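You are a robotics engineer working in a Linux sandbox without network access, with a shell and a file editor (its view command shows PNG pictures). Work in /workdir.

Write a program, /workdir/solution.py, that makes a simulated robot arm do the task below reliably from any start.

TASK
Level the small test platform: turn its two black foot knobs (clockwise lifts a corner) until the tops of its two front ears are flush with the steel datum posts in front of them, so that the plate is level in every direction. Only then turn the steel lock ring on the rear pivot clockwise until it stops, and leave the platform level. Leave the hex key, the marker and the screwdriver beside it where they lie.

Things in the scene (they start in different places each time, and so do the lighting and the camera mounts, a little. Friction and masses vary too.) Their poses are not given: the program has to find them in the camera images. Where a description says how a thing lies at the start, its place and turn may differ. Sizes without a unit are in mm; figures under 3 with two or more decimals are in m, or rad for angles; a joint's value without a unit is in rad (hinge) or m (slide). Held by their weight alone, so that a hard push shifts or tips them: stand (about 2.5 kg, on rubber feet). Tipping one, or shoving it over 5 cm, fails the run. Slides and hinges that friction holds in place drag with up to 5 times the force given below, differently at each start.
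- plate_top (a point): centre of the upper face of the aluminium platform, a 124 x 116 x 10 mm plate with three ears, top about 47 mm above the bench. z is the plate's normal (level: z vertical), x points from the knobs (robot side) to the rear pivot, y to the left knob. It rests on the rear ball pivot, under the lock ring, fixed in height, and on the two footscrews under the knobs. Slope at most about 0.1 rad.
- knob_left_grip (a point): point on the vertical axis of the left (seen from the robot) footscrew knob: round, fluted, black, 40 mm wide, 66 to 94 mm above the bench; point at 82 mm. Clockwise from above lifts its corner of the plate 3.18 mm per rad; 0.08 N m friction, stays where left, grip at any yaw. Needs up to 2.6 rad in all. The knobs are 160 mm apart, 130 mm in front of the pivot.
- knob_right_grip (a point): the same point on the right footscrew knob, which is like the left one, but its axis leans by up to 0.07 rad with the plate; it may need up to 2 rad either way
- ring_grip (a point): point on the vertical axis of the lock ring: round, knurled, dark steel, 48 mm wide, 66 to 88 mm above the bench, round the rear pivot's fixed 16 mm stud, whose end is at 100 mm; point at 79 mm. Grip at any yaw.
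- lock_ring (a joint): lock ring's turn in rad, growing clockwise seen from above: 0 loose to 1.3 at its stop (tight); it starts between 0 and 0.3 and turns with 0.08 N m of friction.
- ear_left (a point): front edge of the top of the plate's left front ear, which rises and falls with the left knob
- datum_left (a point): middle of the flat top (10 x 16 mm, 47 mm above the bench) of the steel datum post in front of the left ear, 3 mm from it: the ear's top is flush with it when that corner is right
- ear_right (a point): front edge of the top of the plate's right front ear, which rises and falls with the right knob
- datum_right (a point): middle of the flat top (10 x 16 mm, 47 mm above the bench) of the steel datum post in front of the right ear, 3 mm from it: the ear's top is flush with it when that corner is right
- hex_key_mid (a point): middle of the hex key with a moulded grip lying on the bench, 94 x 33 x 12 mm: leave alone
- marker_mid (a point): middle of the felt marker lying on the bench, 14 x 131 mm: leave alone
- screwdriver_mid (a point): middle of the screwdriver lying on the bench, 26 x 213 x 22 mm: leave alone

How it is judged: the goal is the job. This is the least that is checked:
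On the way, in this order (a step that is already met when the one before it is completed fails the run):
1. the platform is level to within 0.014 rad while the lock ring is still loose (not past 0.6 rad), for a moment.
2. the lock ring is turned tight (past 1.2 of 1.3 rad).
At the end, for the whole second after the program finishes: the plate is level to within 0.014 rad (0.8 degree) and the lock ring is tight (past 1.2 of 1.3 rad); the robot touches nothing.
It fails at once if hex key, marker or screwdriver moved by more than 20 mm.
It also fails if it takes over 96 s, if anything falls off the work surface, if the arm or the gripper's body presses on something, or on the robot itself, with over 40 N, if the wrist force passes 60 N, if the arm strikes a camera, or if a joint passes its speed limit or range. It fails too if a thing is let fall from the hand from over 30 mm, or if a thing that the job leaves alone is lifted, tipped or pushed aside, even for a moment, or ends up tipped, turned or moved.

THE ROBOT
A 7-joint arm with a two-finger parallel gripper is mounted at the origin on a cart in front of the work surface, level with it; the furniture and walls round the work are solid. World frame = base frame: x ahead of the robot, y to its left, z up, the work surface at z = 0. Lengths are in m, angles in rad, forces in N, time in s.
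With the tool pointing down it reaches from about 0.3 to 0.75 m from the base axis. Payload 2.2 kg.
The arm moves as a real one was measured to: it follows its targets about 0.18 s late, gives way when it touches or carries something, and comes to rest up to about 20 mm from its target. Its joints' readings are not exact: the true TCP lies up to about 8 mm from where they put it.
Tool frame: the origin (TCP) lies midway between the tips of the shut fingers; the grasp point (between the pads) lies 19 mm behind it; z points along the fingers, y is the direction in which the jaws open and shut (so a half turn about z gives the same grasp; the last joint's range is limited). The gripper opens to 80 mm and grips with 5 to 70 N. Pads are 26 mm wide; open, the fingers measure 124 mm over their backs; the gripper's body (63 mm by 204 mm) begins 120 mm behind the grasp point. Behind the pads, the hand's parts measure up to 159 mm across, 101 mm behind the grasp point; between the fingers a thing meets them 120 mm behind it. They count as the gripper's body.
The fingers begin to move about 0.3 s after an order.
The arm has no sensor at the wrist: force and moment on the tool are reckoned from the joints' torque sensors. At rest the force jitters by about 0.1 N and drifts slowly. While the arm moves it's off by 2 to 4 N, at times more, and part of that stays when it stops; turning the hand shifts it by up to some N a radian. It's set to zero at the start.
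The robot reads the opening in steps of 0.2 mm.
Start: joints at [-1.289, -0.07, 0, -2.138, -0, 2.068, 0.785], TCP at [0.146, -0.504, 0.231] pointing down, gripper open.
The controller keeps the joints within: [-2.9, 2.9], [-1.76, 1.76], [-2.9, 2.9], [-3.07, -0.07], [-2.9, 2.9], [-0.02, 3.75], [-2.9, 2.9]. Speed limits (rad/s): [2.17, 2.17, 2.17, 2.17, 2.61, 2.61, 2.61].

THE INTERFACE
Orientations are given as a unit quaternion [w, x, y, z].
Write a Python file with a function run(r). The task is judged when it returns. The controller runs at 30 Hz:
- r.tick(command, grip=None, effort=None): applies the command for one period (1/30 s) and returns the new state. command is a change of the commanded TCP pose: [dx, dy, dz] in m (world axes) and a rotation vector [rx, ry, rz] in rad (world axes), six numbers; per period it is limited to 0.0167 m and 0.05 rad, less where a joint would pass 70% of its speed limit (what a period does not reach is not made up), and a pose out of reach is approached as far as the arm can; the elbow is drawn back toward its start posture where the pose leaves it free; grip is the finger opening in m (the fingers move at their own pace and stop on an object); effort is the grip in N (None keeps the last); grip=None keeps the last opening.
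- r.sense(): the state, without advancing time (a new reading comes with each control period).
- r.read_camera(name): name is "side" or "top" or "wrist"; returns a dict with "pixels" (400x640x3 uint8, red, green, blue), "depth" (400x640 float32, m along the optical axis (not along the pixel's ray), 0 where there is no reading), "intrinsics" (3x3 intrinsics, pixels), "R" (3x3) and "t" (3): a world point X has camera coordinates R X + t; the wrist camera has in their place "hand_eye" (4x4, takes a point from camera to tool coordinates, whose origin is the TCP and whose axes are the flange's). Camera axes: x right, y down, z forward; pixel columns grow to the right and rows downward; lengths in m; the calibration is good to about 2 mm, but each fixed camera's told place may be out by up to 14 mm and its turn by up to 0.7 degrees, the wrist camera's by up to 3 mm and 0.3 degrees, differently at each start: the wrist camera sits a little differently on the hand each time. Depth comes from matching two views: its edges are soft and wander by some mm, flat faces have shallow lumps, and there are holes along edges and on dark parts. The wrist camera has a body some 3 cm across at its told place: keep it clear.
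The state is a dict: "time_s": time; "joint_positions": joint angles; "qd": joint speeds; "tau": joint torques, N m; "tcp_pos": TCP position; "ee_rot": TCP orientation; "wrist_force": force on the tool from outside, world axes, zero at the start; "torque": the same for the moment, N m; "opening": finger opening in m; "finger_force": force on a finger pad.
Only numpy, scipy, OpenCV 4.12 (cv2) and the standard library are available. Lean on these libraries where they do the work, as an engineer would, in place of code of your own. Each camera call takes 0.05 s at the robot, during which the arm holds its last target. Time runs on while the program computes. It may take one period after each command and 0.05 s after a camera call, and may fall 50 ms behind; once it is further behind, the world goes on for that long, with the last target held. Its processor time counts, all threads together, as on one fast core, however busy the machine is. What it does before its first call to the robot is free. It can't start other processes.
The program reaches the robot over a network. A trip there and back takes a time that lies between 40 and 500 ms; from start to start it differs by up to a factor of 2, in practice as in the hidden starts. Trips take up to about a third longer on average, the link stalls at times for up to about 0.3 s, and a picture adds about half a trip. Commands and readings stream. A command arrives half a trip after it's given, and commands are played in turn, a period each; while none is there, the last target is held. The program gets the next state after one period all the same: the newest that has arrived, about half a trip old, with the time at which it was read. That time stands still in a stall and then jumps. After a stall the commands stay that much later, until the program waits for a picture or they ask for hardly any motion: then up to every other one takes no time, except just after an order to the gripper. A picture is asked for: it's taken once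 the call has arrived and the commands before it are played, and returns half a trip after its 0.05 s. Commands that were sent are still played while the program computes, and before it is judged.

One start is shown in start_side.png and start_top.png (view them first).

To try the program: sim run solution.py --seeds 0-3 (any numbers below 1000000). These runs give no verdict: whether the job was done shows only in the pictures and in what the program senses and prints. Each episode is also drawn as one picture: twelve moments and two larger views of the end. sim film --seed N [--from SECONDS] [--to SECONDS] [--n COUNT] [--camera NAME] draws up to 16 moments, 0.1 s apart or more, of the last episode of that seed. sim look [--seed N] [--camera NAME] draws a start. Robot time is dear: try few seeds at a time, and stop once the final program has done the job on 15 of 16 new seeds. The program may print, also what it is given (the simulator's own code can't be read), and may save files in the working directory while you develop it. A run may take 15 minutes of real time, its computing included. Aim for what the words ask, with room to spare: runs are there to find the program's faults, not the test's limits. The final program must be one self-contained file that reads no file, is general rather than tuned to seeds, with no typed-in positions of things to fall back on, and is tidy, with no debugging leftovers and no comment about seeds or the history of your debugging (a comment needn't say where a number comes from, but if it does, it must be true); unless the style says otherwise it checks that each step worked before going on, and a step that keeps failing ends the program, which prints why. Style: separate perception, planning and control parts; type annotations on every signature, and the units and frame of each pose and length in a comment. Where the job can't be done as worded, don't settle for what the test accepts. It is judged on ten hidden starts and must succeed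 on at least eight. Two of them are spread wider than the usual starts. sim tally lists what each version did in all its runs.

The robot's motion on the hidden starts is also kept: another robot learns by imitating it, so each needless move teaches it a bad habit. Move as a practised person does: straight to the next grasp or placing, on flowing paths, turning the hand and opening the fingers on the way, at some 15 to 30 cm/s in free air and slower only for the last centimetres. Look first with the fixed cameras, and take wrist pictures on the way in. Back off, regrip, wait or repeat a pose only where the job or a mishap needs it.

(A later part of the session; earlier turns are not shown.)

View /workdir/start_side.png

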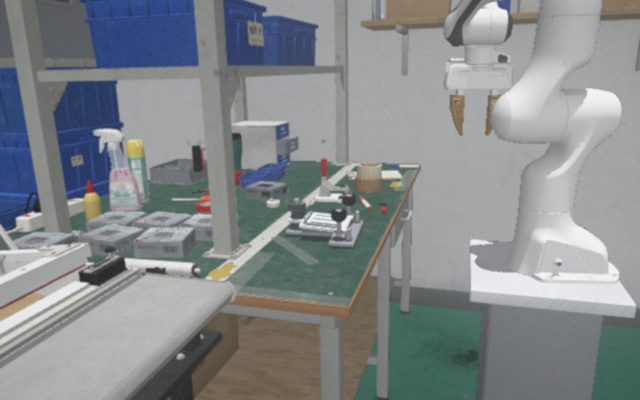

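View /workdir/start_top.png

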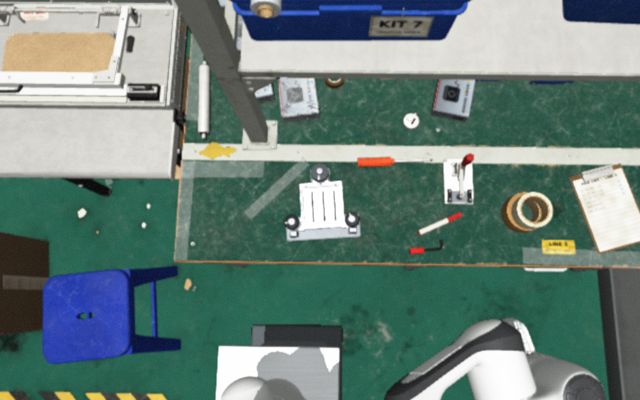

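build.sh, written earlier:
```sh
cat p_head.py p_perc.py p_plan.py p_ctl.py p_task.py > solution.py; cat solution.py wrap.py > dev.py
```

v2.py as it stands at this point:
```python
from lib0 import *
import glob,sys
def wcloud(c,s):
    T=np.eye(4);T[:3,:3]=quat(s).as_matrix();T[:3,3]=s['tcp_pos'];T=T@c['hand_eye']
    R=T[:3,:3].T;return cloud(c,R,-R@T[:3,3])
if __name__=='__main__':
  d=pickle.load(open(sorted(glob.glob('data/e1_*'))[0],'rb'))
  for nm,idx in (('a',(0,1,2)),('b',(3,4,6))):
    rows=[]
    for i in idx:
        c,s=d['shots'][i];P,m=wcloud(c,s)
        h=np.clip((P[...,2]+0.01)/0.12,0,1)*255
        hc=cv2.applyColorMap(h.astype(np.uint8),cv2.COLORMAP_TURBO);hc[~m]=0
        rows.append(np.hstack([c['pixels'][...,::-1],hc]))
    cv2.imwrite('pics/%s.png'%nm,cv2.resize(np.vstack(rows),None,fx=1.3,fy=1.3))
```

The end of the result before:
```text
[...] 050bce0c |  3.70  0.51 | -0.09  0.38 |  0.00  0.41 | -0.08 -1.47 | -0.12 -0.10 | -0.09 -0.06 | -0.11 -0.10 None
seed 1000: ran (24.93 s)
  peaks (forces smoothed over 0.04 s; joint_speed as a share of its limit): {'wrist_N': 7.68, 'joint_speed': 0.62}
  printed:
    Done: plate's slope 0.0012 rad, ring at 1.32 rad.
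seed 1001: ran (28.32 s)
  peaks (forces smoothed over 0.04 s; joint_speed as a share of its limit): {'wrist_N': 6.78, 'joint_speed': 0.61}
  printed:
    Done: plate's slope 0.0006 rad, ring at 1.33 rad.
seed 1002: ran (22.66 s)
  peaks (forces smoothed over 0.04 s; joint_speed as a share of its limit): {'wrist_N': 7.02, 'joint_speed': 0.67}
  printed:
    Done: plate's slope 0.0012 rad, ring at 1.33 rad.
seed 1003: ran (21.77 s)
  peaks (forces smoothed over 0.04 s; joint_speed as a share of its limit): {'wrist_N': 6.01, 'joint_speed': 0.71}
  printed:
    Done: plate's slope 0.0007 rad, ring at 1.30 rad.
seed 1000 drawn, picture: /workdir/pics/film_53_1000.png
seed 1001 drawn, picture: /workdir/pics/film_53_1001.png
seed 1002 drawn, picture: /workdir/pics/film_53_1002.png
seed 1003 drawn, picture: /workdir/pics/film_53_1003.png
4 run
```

```bash
cd /workdir; for s in 1004-1007 1008-1011 1012-1015; do sim run solution.py --seeds $s | grep -v -e drawn -e printed; done; python3 - <<'E'
import cv2,glob,numpy as np
F=sorted(glob.glob('pics/film_*_10[01][0-9].png'),key=lambda f:f[-8:])
T=[]
for f in F:
    im=cv2.imread(f)[675:];im=cv2.resize(im,None,fx=.75,fy=.75,interpolation=cv2.INTER_AREA);cv2.putText(im,f[-8:-4],(5,40),0,.8,(0,255,255),2);T.append(im)
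for n,k in(('a',0),('b',8)): cv2.imwrite('pics/%s.png'%n,np.vstack([np.hstack(T[i:i+2]) for i in range(k,k+8,2)]))
E
```

View /workdir/pics/a.png

View /workdir/pics/b.png

```text
seed 1004: ran (21.69 s, 0.12 s of it while the program computed)
  peaks (forces smoothed over 0.04 s; joint_speed as a share of its limit): {'wrist_N': 6.92, 'joint_speed': 0.7}
    Done: plate's slope 0.0020 rad, ring at 1.29 rad.
seed 1005: ran (28.47 s, 0.16 s of it while the program computed)
  peaks (forces smoothed over 0.04 s; joint_speed as a share of its limit): {'wrist_N': 9.47, 'joint_speed': 0.71}
    Done: plate's slope 0.0009 rad, ring at 1.34 rad.
seed 1006: ran (23.89 s)
  peaks (forces smoothed over 0.04 s; joint_speed as a share of its limit): {'wrist_N': 7.89, 'joint_speed': 0.64}
    Done: plate's slope 0.0024 rad, ring at 1.32 rad.
seed 1007: ran (24.21 s)
  peaks (forces smoothed over 0.04 s; joint_speed as a share of its limit): {'wrist_N': 7.91, 'joint_speed': 0.64}
    Done: plate's slope 0.0017 rad, ring at 1.30 rad.
4 run
seed 1008: ran (22.04 s)
  peaks (forces smoothed over 0.04 s; joint_speed as a share of its limit): {'wrist_N': 7.89, 'joint_speed': 0.67}
    Done: plate's slope 0.0011 rad, ring at 1.34 rad.
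seed 1009: ran (23.92 s)
  peaks (forces smoothed over 0.04 s; joint_speed as a share of its limit): {'wrist_N': 8.64, 'joint_speed': 0.64}
    Done: plate's slope 0.0016 rad, ring at 1.34 rad.
seed 1010: ran (21.37 s)
  peaks (forces smoothed over 0.04 s; joint_speed as a share of its limit): {'wrist_N': 6.58, 'joint_speed': 0.71}
    Done: plate's slope 0.0017 rad, ring at 1.33 rad.
seed 1011: ran (29.38 s, 0.05 s of it while the program computed)
  peaks (forces smoothed over 0.04 s; joint_speed as a share of its limit): {'wrist_N': 7.92, 'joint_speed': 0.63}
    Done: plate's slope 0.0031 rad, ring at 1.34 rad.
4 run
seed 1012: ran (21.92 s)
  peaks (forces smoothed over 0.04 s; joint_speed as a share of its limit): {'wrist_N': 7.54, 'joint_speed': 0.71}
    Done: plate's slope 0.0009 rad, ring at 1.38 rad.
seed 1013: ran (22.22 s, 0.07 s of it while the program computed)
  peaks (forces smoothed over 0.04 s; joint_speed as a share of its limit): {'wrist_N': 6.29, 'joint_speed': 0.71}
    Done: plate's slope 0.0023 rad, ring at 1.33 rad.
seed 1014: ran (24.57 s, 0.05 s of it while the program computed)
  peaks (forces smoothed over 0.04 s; joint_speed as a share of its limit): {'wrist_N': 6.47, 'joint_speed': 0.63}
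    Done: plate's slope 0.0019 rad, ring at 1.34 rad.
seed 1015: ran (23.34 s)
  peaks (forces smoothed over 0.04 s; joint_speed as a share of its limit): {'wrist_N': 5.31, 'joint_speed': 0.68}
    Done: plate's slope 0.0016 rad, ring at 1.33 rad.
4 run
```

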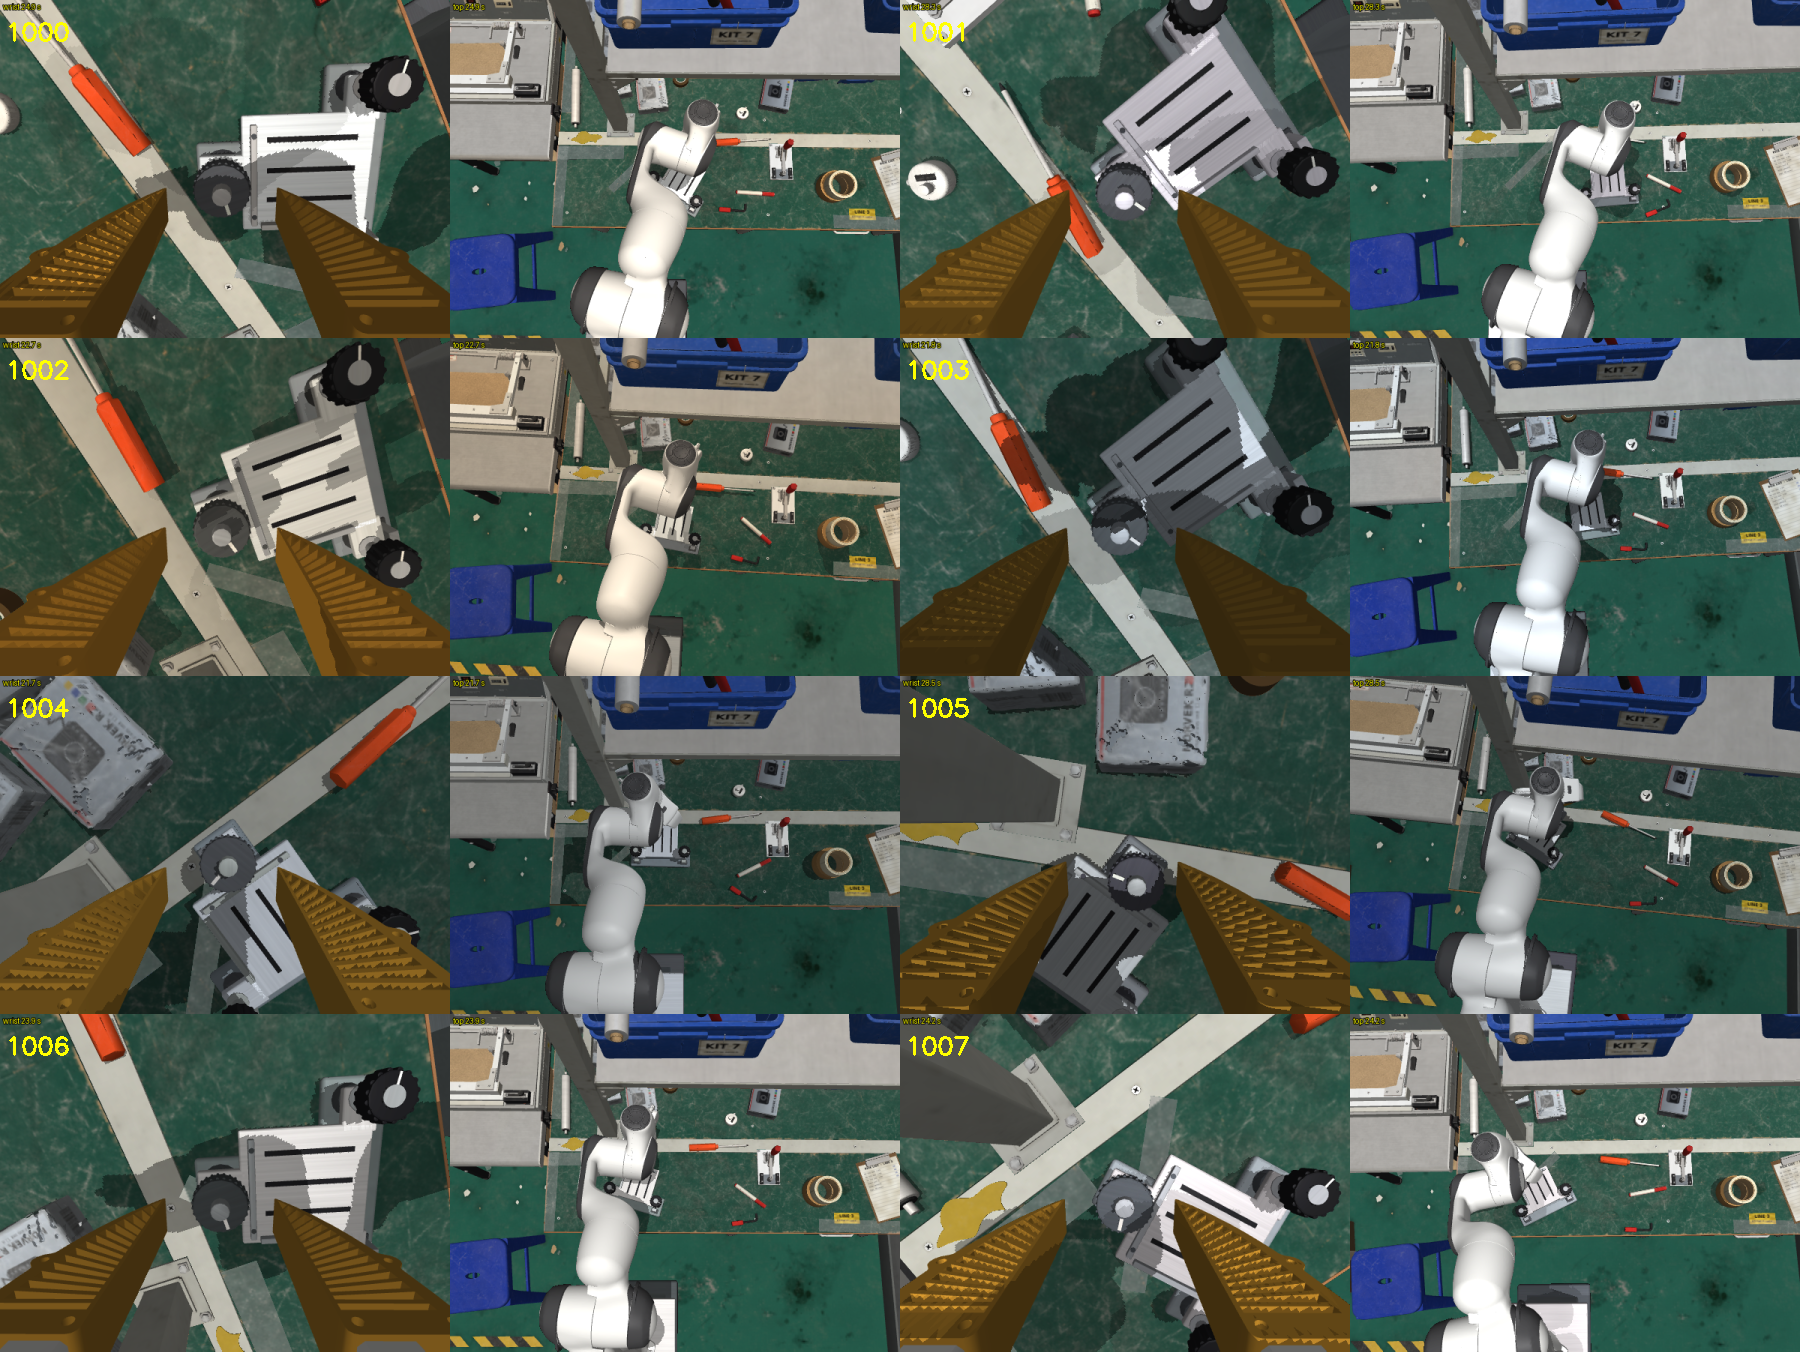

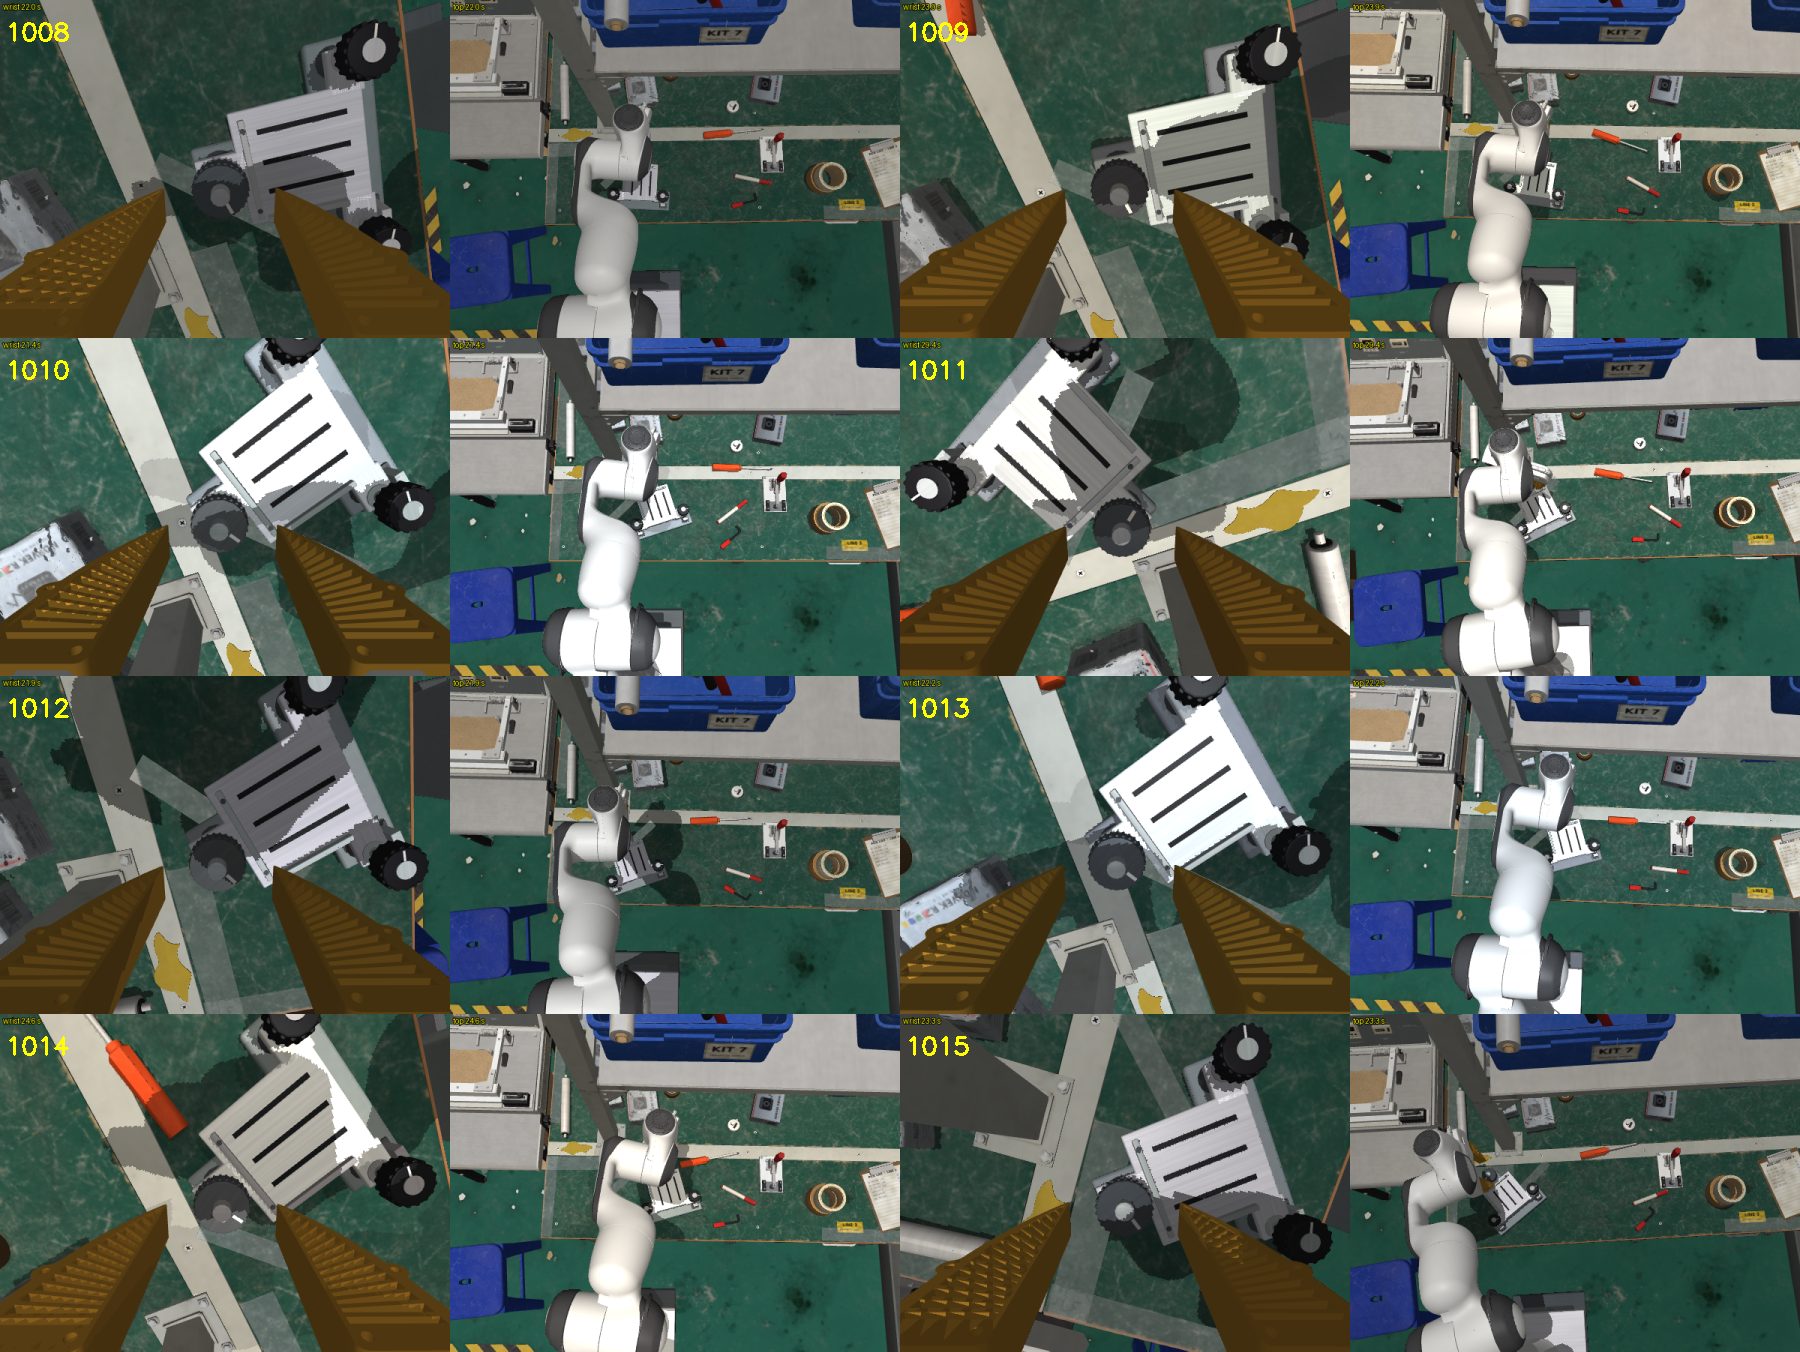

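```bash
cd /workdir; sim tally | tail -8; for s in 1001 1005 1011; do sim film --seed $s --from 3 --to 27 --n 16 --camera wrist; done; python3 - <<'E'
import cv2,glob,numpy as np
T=[cv2.imread(glob.glob('pics/part_*_%d.png'%s)[0]) for s in(1001,1005,1011)]
T=[cv2.resize(t,(1000,t.shape[0]*1000//t.shape[1]),interpolation=cv2.INTER_AREA) for t in T]
cv2.imwrite('pics/a.png',np.vstack([np.hstack(T[:2]),np.hstack([T[2],T[2]*0])]))
E
mkdir -p scratch; for f in *.py build.sh data; do [ $f != solution.py ] && mv $f scratch/; done; rm -rf __pycache__; ls; grep -n -i -e seed -e print -e pickle -e 'open(' solution.py
```

View /workdir/pics/a.png

```text
version 3, grab0.py: 24 runs, on seeds 4-27; peak wrist force 0 N, highest fall 0 mm, largest shift of a thing to be left alone 0 mm
version 4, dev.py: 2 runs, on seeds 0-1; peak wrist force 11 N, highest fall 0 mm, largest shift of a thing to be left alone 0 mm
version 5, dev.py: 4 runs, on seeds 2-5; peak wrist force 13 N, highest fall 0 mm, largest shift of a thing to be left alone 0 mm
version 6, dev.py: 4 runs, on seeds 12-15; peak wrist force 11 N, highest fall 0 mm, largest shift of a thing to be left alone 0 mm
version 7, dev.py: 4 runs, on seeds 2,13,18-19; peak wrist force 9 N, highest fall 0 mm, largest shift of a thing to be left alone 0 mm
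version 8, dev.py: 4 runs, on seeds 20-23; peak wrist force 8 N, highest fall 0 mm, largest shift of a thing to be left alone 0 mm
version 9, fault.py: 1 runs, on seeds 23; peak wrist force 8 N, highest fall 0 mm, largest shift of a thing to be left alone 0 mm
version 10, solution.py as it stands: 16 runs, on seeds 1000-1015; peak wrist force 10 N, highest fall 0 mm, largest shift of a thing to be left alone 0 mm
picture: /workdir/pics/part_1_1001.png
picture: /workdir/pics/part_2_1005.png
picture: /workdir/pics/part_3_1011.png
pics
scratch
solution.py
start_side.png
start_top.png
771:        print(f"Stopped: {failure}.")
773:        print(f"Done: plate's slope {np.linalg.norm(job.slope):.4f} rad, ring at {job.ring_turn:.2f} rad.")
```

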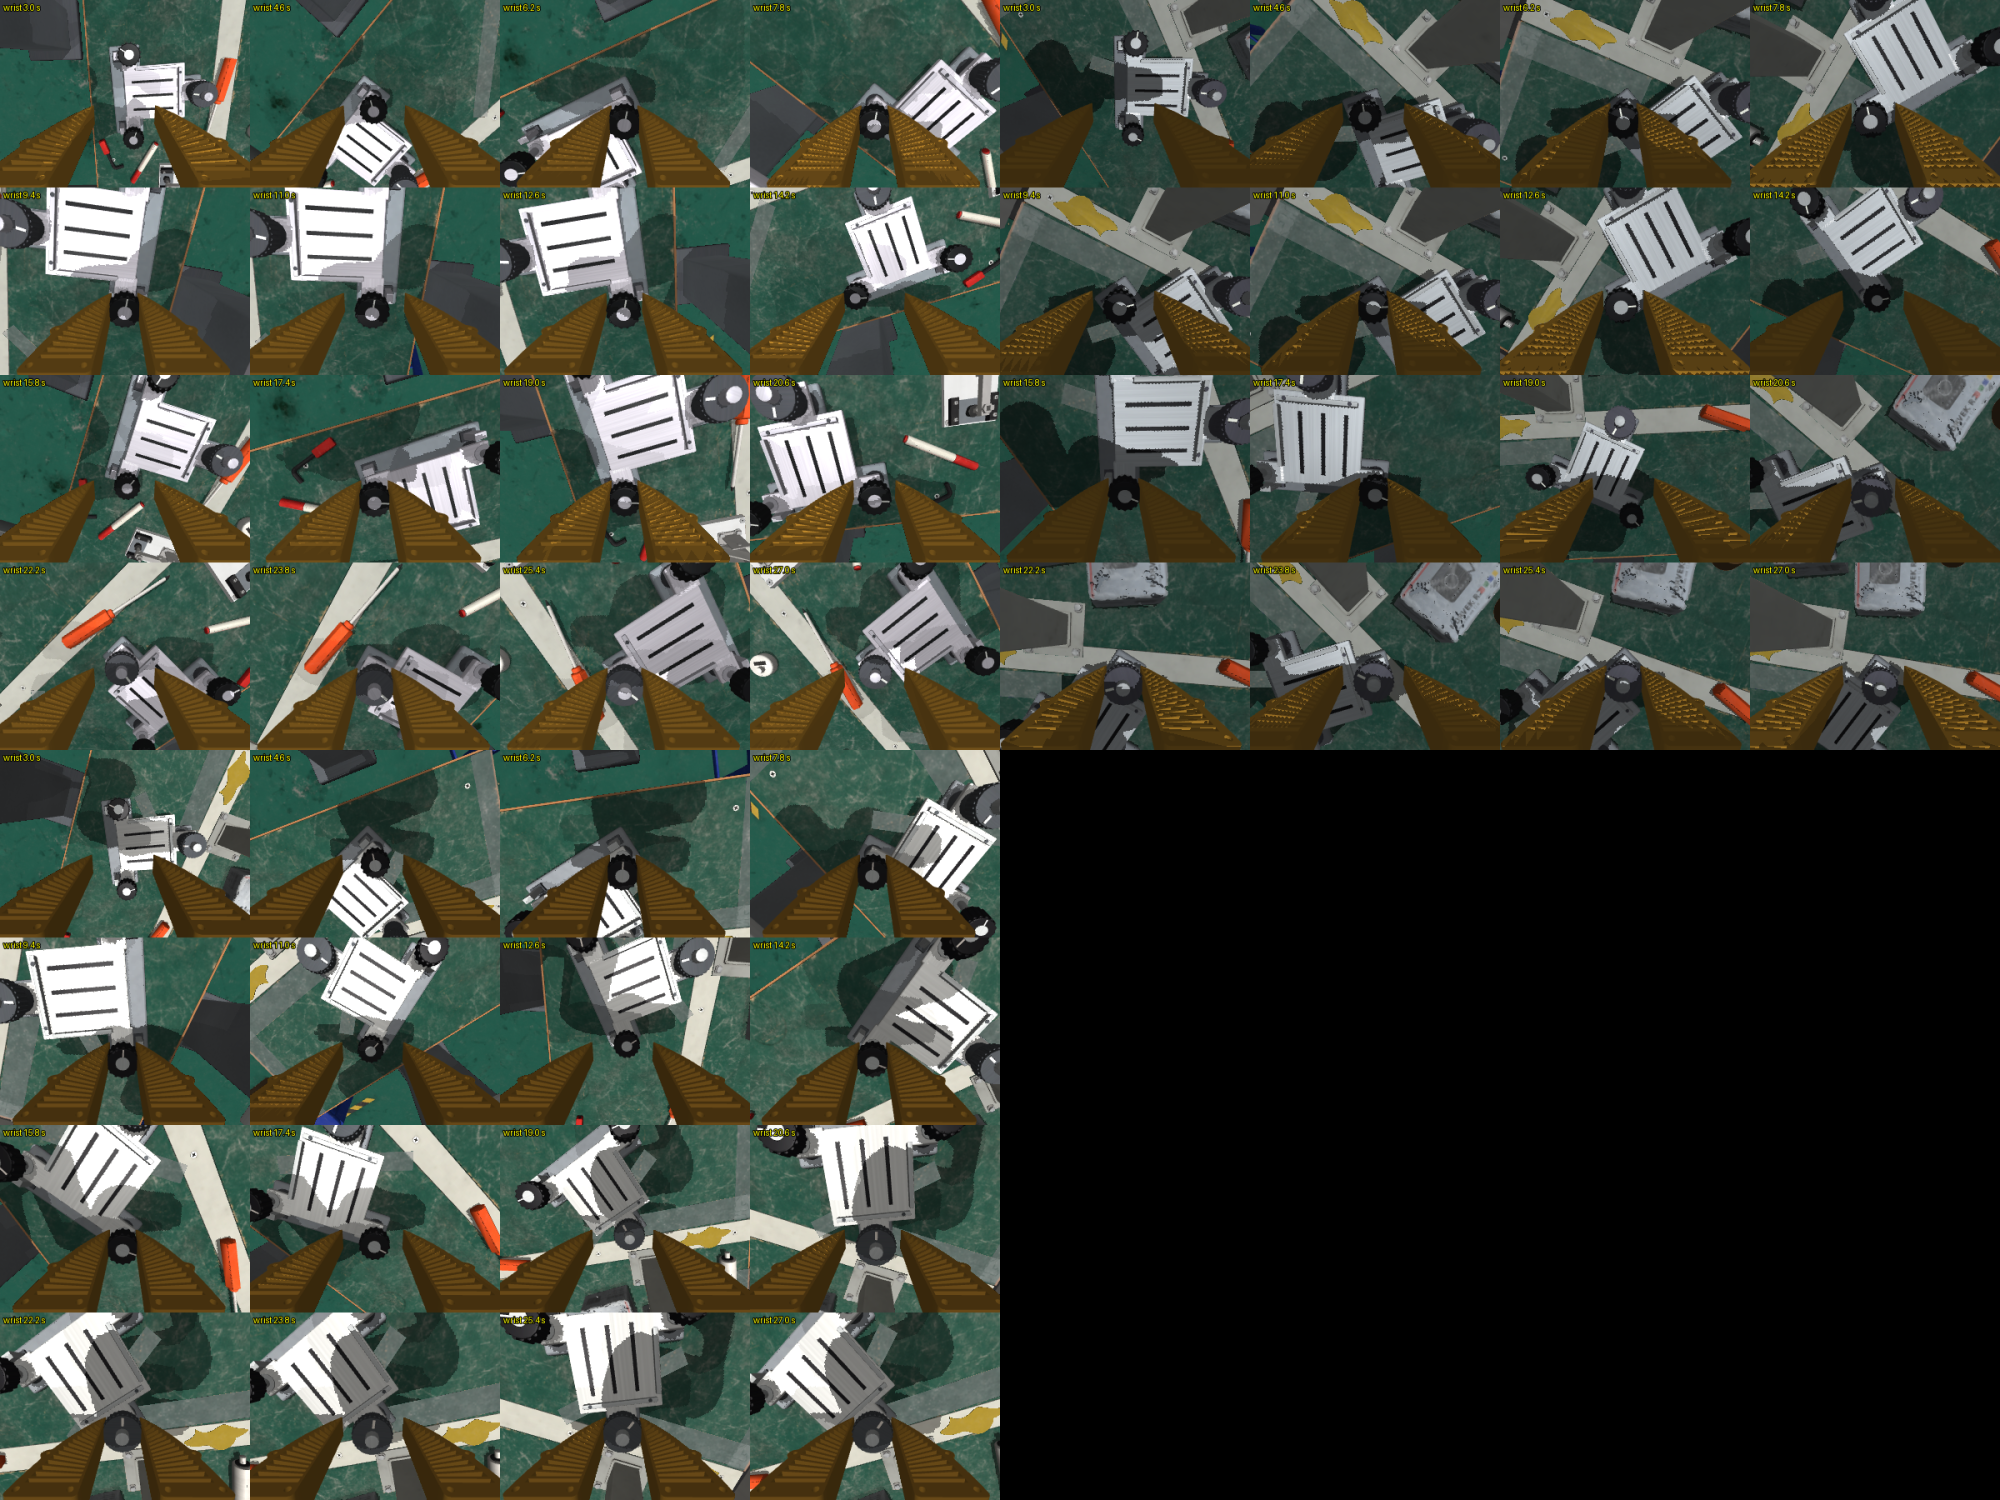

